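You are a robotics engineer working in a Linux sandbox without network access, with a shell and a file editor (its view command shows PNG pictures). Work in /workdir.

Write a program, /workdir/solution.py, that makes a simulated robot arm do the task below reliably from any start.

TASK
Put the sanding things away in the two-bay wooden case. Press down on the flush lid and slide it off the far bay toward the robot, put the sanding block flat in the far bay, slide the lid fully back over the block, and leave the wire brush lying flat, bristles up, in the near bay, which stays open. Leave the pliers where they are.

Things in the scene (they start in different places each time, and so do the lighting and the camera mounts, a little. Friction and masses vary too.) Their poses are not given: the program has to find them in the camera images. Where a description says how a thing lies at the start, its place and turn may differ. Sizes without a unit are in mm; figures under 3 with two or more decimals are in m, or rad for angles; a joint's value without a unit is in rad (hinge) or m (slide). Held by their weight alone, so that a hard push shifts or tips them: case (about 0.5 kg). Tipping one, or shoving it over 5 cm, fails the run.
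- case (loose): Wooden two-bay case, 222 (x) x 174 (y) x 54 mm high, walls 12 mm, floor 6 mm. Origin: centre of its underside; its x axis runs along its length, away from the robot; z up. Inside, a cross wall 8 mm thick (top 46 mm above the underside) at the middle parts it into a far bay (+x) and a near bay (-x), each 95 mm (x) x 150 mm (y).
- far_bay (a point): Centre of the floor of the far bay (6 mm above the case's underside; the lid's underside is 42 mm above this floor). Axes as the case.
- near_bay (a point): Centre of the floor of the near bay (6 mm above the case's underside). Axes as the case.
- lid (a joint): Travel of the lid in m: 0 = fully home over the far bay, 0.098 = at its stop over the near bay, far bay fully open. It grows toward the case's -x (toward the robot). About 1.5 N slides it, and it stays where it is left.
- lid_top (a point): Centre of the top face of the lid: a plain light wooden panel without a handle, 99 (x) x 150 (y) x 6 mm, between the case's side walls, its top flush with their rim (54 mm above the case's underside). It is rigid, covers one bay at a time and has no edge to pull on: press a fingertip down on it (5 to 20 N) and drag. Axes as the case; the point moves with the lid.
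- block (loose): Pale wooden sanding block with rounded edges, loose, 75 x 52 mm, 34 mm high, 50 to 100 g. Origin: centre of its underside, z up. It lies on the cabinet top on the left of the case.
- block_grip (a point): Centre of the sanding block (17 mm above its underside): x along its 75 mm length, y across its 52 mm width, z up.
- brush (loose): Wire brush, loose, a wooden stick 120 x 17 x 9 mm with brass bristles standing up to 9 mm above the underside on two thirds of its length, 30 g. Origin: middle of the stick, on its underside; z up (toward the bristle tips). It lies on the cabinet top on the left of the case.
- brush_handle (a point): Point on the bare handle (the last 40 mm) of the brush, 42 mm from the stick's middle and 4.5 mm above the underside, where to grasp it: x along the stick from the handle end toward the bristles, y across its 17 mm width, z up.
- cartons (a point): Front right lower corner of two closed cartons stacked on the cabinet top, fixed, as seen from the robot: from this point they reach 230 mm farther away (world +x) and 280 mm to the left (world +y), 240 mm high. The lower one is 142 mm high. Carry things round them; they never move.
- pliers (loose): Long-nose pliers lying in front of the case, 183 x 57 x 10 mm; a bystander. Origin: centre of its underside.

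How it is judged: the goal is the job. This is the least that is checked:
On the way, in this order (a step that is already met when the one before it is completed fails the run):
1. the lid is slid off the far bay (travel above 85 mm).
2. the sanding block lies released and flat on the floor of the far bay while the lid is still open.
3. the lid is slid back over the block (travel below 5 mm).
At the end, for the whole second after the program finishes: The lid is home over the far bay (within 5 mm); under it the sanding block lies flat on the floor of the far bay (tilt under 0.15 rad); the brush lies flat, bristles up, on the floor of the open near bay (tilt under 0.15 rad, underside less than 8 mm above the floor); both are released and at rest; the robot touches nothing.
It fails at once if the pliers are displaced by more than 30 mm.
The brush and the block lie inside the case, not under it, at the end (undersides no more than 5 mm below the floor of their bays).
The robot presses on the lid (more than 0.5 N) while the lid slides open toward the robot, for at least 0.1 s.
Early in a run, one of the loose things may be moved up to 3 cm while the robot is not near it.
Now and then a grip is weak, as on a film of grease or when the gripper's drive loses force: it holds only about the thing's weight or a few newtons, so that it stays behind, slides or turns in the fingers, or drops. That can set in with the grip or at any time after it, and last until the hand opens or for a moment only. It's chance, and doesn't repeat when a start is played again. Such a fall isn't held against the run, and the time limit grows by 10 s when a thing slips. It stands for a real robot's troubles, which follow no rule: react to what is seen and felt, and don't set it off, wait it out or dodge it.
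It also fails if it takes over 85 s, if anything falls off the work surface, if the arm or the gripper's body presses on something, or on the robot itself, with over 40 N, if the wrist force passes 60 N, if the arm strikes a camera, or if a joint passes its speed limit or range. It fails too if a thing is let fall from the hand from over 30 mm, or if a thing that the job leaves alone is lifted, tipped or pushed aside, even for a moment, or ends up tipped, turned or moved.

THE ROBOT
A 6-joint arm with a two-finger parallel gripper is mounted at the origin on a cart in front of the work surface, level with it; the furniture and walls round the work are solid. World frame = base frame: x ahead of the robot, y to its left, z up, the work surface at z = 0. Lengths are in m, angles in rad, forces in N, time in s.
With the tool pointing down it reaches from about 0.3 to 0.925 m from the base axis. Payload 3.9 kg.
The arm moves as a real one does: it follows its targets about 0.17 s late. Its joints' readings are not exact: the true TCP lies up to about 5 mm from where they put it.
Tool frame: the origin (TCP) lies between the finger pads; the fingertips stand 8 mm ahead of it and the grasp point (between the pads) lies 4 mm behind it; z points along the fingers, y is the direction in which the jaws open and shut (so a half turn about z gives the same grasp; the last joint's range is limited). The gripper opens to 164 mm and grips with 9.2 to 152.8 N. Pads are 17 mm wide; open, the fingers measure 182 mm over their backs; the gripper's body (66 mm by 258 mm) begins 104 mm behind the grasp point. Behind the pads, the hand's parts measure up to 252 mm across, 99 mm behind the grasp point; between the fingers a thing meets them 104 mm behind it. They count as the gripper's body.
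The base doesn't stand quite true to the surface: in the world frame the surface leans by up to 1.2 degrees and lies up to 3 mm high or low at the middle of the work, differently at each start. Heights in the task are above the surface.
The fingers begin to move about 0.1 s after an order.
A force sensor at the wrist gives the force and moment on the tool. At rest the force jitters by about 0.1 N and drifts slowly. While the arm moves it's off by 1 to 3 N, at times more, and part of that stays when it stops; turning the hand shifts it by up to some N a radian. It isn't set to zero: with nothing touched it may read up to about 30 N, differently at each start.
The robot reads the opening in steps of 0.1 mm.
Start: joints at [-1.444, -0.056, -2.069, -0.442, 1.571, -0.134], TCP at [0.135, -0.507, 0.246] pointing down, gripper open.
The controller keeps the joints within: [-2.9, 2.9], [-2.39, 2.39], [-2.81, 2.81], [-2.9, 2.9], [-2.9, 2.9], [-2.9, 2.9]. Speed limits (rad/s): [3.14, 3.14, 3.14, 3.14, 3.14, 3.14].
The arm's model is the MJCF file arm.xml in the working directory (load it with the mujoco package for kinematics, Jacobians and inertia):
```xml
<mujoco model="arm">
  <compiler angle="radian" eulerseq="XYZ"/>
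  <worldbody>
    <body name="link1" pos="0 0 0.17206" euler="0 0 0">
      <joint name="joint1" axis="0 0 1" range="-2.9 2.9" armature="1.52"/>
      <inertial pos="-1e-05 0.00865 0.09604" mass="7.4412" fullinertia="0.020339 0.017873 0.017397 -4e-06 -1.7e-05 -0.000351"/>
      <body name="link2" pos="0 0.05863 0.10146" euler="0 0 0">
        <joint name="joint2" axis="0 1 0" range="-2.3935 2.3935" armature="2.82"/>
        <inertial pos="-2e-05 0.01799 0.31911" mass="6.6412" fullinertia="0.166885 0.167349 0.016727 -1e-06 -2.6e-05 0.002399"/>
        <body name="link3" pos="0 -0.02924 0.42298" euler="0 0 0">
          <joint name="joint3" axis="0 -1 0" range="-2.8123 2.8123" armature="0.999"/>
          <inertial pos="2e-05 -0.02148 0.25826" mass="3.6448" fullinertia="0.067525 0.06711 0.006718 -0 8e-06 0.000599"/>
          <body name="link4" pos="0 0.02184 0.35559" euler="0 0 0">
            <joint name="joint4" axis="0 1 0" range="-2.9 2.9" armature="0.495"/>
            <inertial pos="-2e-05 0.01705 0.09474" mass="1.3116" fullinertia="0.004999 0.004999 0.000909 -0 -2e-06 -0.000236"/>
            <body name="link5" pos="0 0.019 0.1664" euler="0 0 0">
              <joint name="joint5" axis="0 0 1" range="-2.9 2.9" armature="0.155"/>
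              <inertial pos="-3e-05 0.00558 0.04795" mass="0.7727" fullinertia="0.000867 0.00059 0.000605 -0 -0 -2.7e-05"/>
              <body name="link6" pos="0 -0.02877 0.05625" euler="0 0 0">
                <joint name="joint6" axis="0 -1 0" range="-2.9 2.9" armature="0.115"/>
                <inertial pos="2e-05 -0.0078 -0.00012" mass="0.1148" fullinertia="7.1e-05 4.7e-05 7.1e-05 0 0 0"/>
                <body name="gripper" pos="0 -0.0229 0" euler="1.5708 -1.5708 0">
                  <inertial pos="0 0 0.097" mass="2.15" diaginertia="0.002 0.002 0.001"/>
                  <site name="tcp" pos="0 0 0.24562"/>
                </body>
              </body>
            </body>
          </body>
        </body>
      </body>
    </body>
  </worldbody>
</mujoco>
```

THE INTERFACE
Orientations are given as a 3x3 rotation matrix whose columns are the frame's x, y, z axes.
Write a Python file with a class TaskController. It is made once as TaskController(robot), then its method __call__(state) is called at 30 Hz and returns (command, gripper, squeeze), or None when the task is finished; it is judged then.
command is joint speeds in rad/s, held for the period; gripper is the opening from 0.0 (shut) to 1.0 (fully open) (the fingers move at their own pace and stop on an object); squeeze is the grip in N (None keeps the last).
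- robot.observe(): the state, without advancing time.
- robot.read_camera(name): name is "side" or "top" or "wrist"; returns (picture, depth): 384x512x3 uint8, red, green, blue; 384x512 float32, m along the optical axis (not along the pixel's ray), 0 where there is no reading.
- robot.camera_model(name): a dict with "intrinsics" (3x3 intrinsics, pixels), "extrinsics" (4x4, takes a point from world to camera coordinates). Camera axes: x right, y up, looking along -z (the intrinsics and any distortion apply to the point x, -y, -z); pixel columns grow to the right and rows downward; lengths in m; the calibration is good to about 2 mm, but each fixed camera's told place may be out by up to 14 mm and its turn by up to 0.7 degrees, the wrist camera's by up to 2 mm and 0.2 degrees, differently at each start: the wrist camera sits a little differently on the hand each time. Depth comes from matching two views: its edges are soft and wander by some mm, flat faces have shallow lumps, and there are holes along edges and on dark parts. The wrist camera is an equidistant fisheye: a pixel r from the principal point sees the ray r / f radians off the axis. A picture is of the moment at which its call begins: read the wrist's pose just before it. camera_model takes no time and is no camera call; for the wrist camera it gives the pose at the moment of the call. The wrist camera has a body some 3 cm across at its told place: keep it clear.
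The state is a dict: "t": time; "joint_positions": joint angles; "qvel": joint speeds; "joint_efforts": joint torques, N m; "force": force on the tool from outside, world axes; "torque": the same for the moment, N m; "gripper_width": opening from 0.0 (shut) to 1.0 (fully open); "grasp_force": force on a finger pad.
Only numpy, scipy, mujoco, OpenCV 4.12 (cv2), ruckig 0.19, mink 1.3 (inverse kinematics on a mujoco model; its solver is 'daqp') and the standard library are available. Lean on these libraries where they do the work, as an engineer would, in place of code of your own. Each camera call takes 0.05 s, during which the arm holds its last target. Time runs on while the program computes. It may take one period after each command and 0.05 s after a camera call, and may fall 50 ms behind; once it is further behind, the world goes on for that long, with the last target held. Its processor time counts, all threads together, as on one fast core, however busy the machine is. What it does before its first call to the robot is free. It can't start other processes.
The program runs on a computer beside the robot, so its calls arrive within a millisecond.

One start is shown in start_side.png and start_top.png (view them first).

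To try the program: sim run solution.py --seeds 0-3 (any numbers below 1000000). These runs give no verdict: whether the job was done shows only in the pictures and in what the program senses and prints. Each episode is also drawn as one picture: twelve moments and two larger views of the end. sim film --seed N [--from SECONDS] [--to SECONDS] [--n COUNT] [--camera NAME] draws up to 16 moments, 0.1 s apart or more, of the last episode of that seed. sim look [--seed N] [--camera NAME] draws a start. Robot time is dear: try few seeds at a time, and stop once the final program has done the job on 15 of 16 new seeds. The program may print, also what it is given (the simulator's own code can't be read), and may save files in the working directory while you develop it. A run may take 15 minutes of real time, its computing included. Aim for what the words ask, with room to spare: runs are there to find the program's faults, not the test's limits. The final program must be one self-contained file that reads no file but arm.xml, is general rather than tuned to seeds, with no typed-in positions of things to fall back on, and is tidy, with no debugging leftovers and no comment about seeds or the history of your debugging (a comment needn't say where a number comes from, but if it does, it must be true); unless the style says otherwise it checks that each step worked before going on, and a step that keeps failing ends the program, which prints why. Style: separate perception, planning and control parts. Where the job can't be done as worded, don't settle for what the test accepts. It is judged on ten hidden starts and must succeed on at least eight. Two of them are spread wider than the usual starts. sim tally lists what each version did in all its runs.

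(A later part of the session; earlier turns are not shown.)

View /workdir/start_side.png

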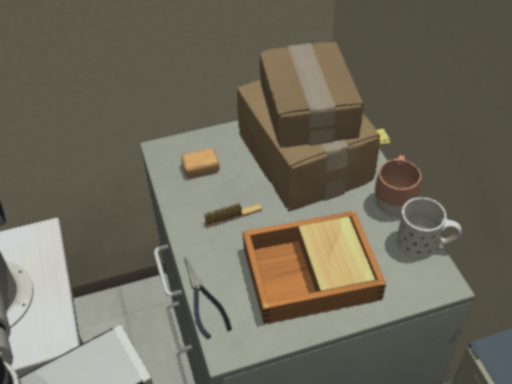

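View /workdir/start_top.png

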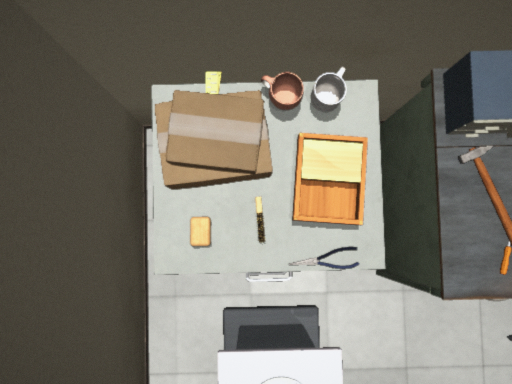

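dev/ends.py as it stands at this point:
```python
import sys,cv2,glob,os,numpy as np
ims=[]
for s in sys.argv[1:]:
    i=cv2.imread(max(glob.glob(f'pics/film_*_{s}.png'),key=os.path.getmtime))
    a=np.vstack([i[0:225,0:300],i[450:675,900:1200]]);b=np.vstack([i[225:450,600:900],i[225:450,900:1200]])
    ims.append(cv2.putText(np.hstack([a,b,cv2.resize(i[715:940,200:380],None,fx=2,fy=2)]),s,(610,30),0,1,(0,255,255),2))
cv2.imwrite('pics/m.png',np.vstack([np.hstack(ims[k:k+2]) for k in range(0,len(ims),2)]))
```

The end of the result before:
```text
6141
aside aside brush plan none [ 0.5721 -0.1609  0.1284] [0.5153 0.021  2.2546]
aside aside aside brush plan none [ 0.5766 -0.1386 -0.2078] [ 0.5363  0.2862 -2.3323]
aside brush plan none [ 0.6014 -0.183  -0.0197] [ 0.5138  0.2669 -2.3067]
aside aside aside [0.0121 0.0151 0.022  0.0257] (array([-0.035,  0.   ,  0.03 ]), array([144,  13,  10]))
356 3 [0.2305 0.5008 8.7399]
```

```bash
cd /workdir; sim run solution.py --seeds 1003,2001,2002,2003 | grep -v drawn; python dev/ends.py 1003 2001 2002 2003
```

View /workdir/pics/m.png

```text
seed 1003: ran (53.61 s, 0.61 s of it while the program computed)
  peaks (forces smoothed over 0.04 s; joint_speed as a share of its limit): {'wrist_N': 12.69, 'joint_speed': 0.75}
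  printed:
    20.5 s: attempt 1 to put the block away failed: the grip on the block is weak.
    Done: the block is under the closed lid and the brush lies in the near bay.
seed 2001: ran (48.05 s, 3.15 s of it while the program computed)
  peaks (forces smoothed over 0.04 s; joint_speed as a share of its limit): {'wrist_N': 11.66, 'joint_speed': 0.56}
  printed:
    Done: the block is under the closed lid and the brush lies in the near bay.
seed 2002: ran (46.92 s, 0.48 s of it while the program computed)
  peaks (forces smoothed over 0.04 s; joint_speed as a share of its limit): {'wrist_N': 12.12, 'joint_speed': 0.64}
  printed:
    Done: the block is under the closed lid and the brush lies in the near bay.
seed 2003: ran (51.33 s, 0.38 s of it while the program computed)
  peaks (forces smoothed over 0.04 s; joint_speed as a share of its limit): {'wrist_N': 13.83, 'joint_speed': 0.61}
  printed:
    18.4 s: attempt 1 to put the block away failed: the grip on the block is weak.
    Done: the block is under the closed lid and the brush lies in the near bay.
4 run
```

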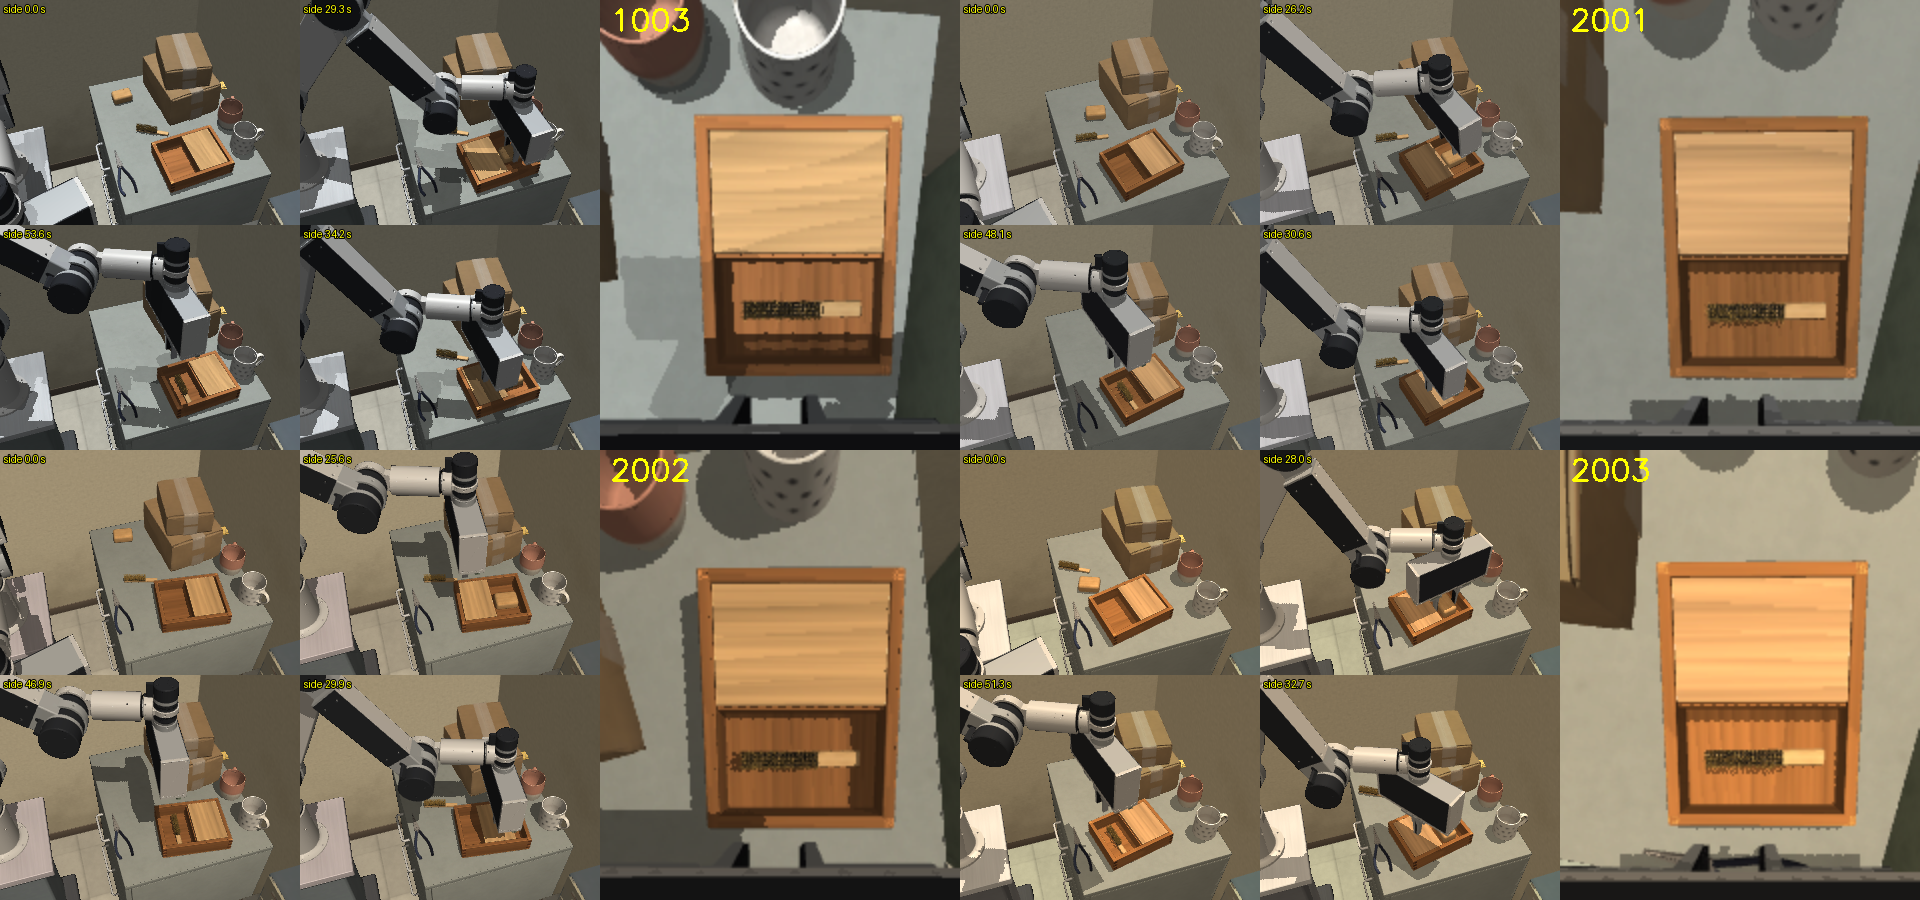

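```bash
cd /workdir; sim run solution.py --seeds 2004-2009 | grep -v drawn; python dev/ends.py 2004 2005 2006 2007 2008 2009
```

View /workdir/pics/m.png

```text
seed 2004: ran (45.59 s, 0.28 s of it while the program computed)
  peaks (forces smoothed over 0.04 s; joint_speed as a share of its limit): {'wrist_N': 12.33, 'joint_speed': 0.74}
  printed:
    38.0 s: over the case, the grip on the brush is weak; going on to the goal.
    Done: the block is under the closed lid and the brush lies in the near bay.
seed 2005: ran (46.83 s, 0.33 s of it while the program computed)
  peaks (forces smoothed over 0.04 s; joint_speed as a share of its limit): {'wrist_N': 12.43, 'joint_speed': 0.56}
  printed:
    Done: the block is under the closed lid and the brush lies in the near bay.
seed 2006: ran (52.85 s, 0.43 s of it while the program computed)
  peaks (forces smoothed over 0.04 s; joint_speed as a share of its limit): {'wrist_N': 13.3, 'joint_speed': 0.62}
  printed:
    19.2 s: attempt 1 to put the block away failed: the grip on the block is weak.
    Done: the block is under the closed lid and the brush lies in the near bay.
seed 2007: ran (48.58 s, 0.48 s of it while the program computed)
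  peaks (forces smoothed over 0.04 s; joint_speed as a share of its limit): {'wrist_N': 12.51, 'joint_speed': 0.6}
  printed:
    Done: the block is under the closed lid and the brush lies in the near bay.
seed 2008: ran (46.76 s, 0.47 s of it while the program computed)
  peaks (forces smoothed over 0.04 s; joint_speed as a share of its limit): {'wrist_N': 12.5, 'joint_speed': 0.66}
  printed:
    Done: the block is under the closed lid and the brush lies in the near bay.
seed 2009: ran (46.19 s, 0.36 s of it while the program computed)
  peaks (forces smoothed over 0.04 s; joint_speed as a share of its limit): {'wrist_N': 12.79, 'joint_speed': 0.75}
  printed:
    Done: the block is under the closed lid and the brush lies in the near bay.
6 run
```

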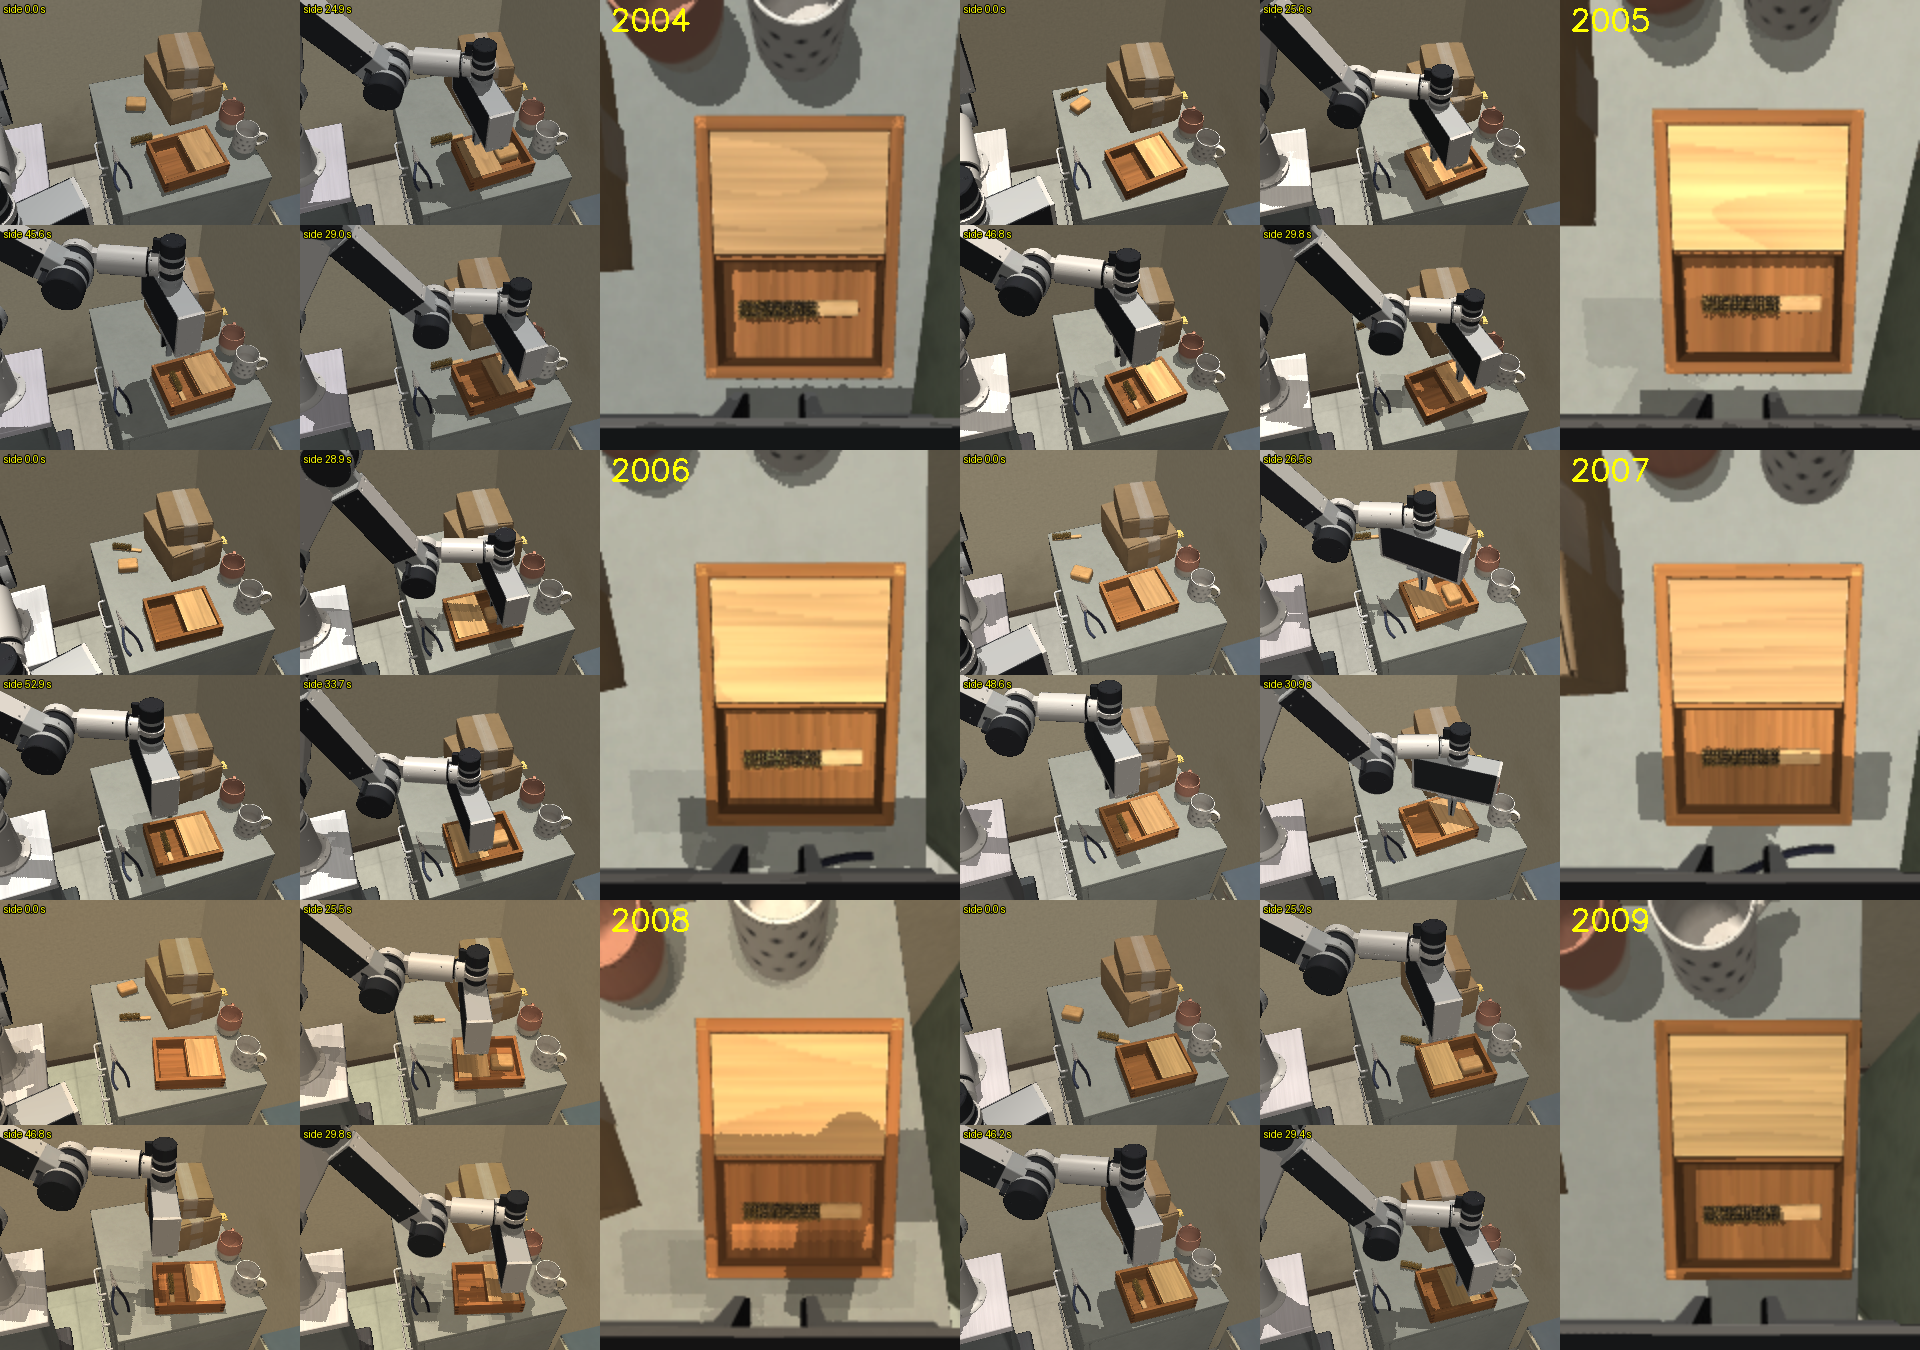

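```bash
cd /workdir; sim run solution.py --seeds 2010-2016 | grep -v drawn; python dev/ends.py 2010 2011 2012 2013 2014 2015 2016 2016; sim tally
```

View /workdir/pics/m.png

```text
seed 2010: ran (45.34 s, 0.29 s of it while the program computed)
  peaks (forces smoothed over 0.04 s; joint_speed as a share of its limit): {'wrist_N': 12.53, 'joint_speed': 0.69}
  printed:
    Done: the block is under the closed lid and the brush lies in the near bay.
seed 2011: ran (54.22 s, 0.57 s of it while the program computed)
  peaks (forces smoothed over 0.04 s; joint_speed as a share of its limit): {'wrist_N': 11.38, 'joint_speed': 0.55}
  printed:
    38.5 s: attempt 1 to put the brush away failed: the grip on the brush is weak.
    Done: the block is under the closed lid and the brush lies in the near bay.
seed 2012: ran (53.5 s, 0.4 s of it while the program computed)
  peaks (forces smoothed over 0.04 s; joint_speed as a share of its limit): {'wrist_N': 12.6, 'joint_speed': 0.55}
  printed:
    21.0 s: attempt 1 to put the block away failed: the grip on the block is weak.
    Done: the block is under the closed lid and the brush lies in the near bay.
seed 2013: ran (52.13 s, 0.35 s of it while the program computed)
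  peaks (forces smoothed over 0.04 s; joint_speed as a share of its limit): {'wrist_N': 11.73, 'joint_speed': 0.75}
  printed:
    38.1 s: attempt 1 to put the brush away failed: the grip on the brush is weak.
    Done: the block is under the closed lid and the brush lies in the near bay.
seed 2014: ran (50.55 s, 0.33 s of it while the program computed)
  peaks (forces smoothed over 0.04 s; joint_speed as a share of its limit): {'wrist_N': 12.03, 'joint_speed': 0.55}
  printed:
    36.5 s: attempt 1 to put the brush away failed: the grip on the brush is weak.
    Done: the block is under the closed lid and the brush lies in the near bay.
seed 2015: ran (60.28 s, 0.59 s of it while the program computed)
  peaks (forces smoothed over 0.04 s; joint_speed as a share of its limit): {'wrist_N': 11.22, 'joint_speed': 0.75}
  printed:
    19.2 s: attempt 1 to put the block away failed: the grip on the block is weak.
    26.2 s: attempt 2 to put the block away failed: the grip on the block is weak.
    Done: the block is under the closed lid and the brush lies in the near bay.
seed 2016: ran (48.02 s, 0.52 s of it while the program computed)
  peaks (forces smoothed over 0.04 s; joint_speed as a share of its limit): {'wrist_N': 12.43, 'joint_speed': 0.59}
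  printed:
    Done: the block is under the closed lid and the brush lies in the near bay.
7 run
versions 1-3: 3 runs
version 4, dev/traced.py: 4 runs, on seeds 0-3; peak wrist force 58 N, highest fall 125 mm, largest shift of a thing to be left alone 0 mm
version 5, dev/traced.py: 4 runs, on seeds 2,4-6; peak wrist force 30 N, highest fall 39 mm, largest shift of a thing to be left alone 1 mm
version 6, dev/traced.py: 4 runs, on seeds 4-5,7-8; peak wrist force 11 N, highest fall 0 mm, largest shift of a thing to be left alone 0 mm
version 7, dev/traced.py: 1 runs, on seeds 4; peak wrist force 12 N, highest fall 0 mm, largest shift of a thing to be left alone 0 mm
version 8, dev/traced.py: 1 runs, on seeds 5; peak wrist force 4 N, highest fall 0 mm, largest shift of a thing to be left alone 0 mm
version 9, dev/traced.py: 3 runs, on seeds 7-9; peak wrist force 33 N, highest fall 13 mm, largest shift of a thing to be left alone 0 mm
version 10, dev/traced.py: 1 runs, on seeds 5; peak wrist force 27 N, highest fall 0 mm, largest shift of a thing to be left alone 0 mm
version 11, dev/traced.py: 1 runs, on seeds 5; peak wrist force 12 N, highest fall 0 mm, largest shift of a thing to be left alone 0 mm
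version 12, dev/traced.py: 1 runs, on seeds 5; peak wrist force 24 N, highest fall 0 mm, largest shift of a thing to be left alone 0 mm
version 13, solution.py: 4 runs, on seeds 1001-1004; peak wrist force 48 N, highest fall 0 mm, largest shift of a thing to be left alone 0 mm
version 14, dev/traced.py: 1 runs, on seeds 1003; peak wrist force 48 N, highest fall 0 mm, largest shift of a thing to be left alone 0 mm
version 15, solution.py as it stands: 17 runs, on seeds 1003,2001-2016; peak wrist force 14 N, highest fall 0 mm, largest shift of a thing to be left alone 0 mm
```

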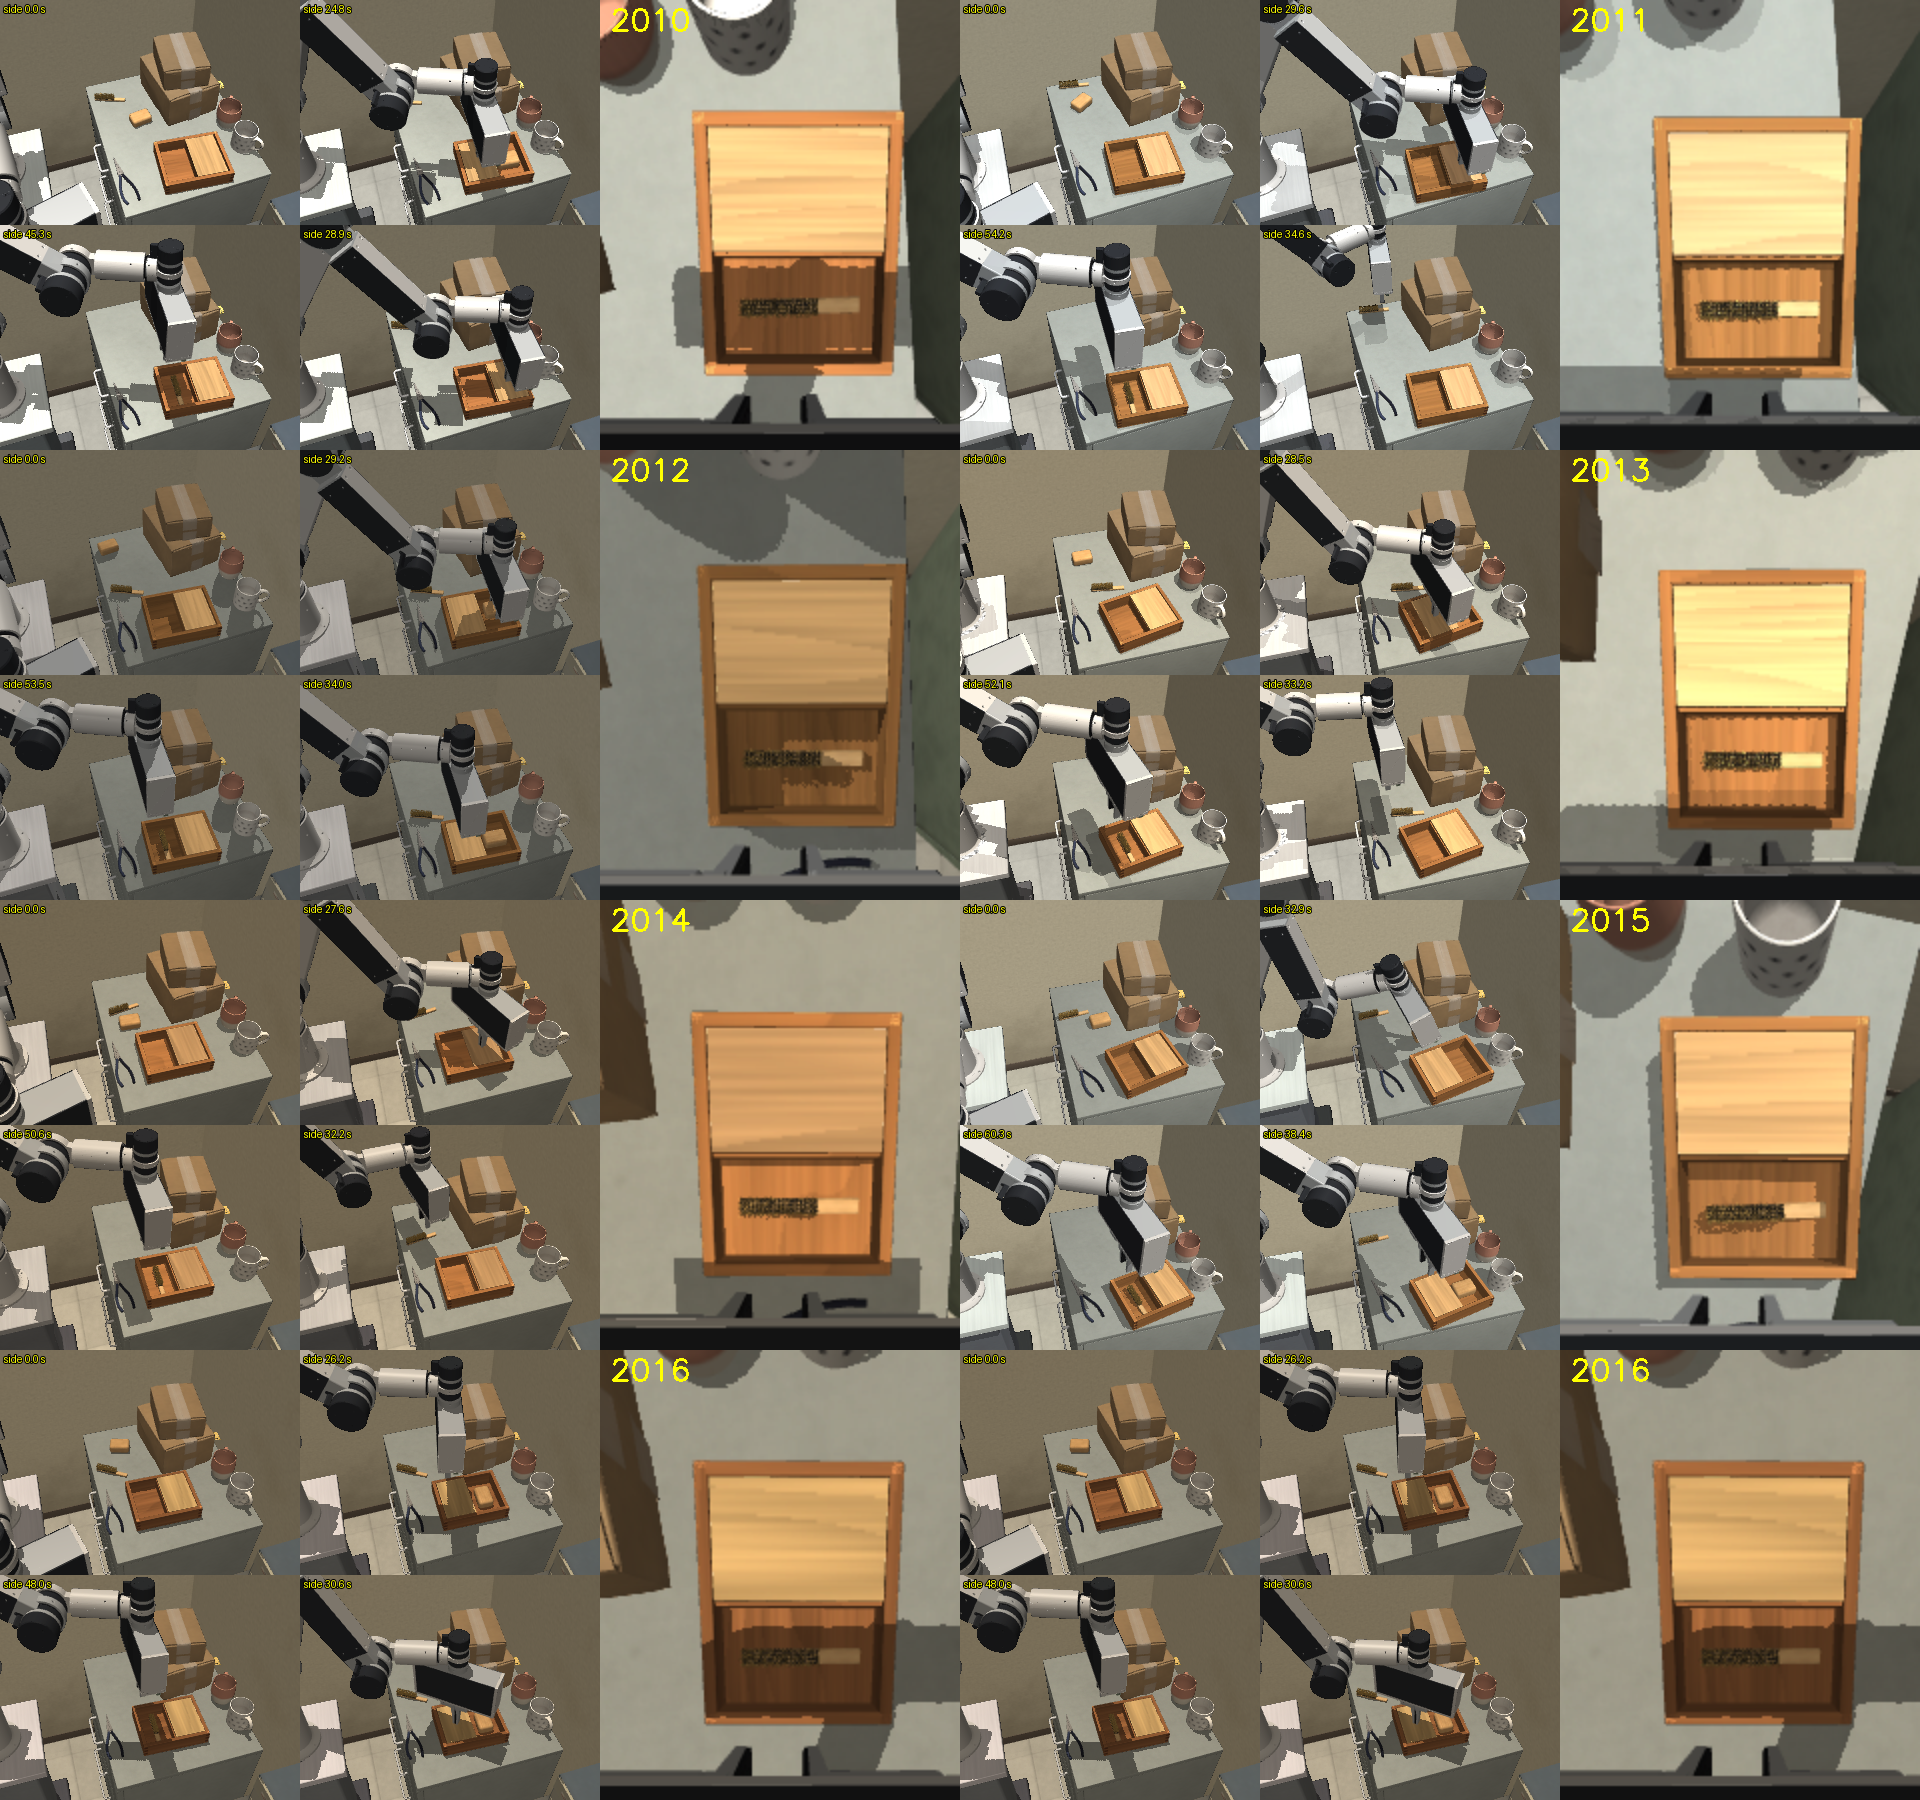

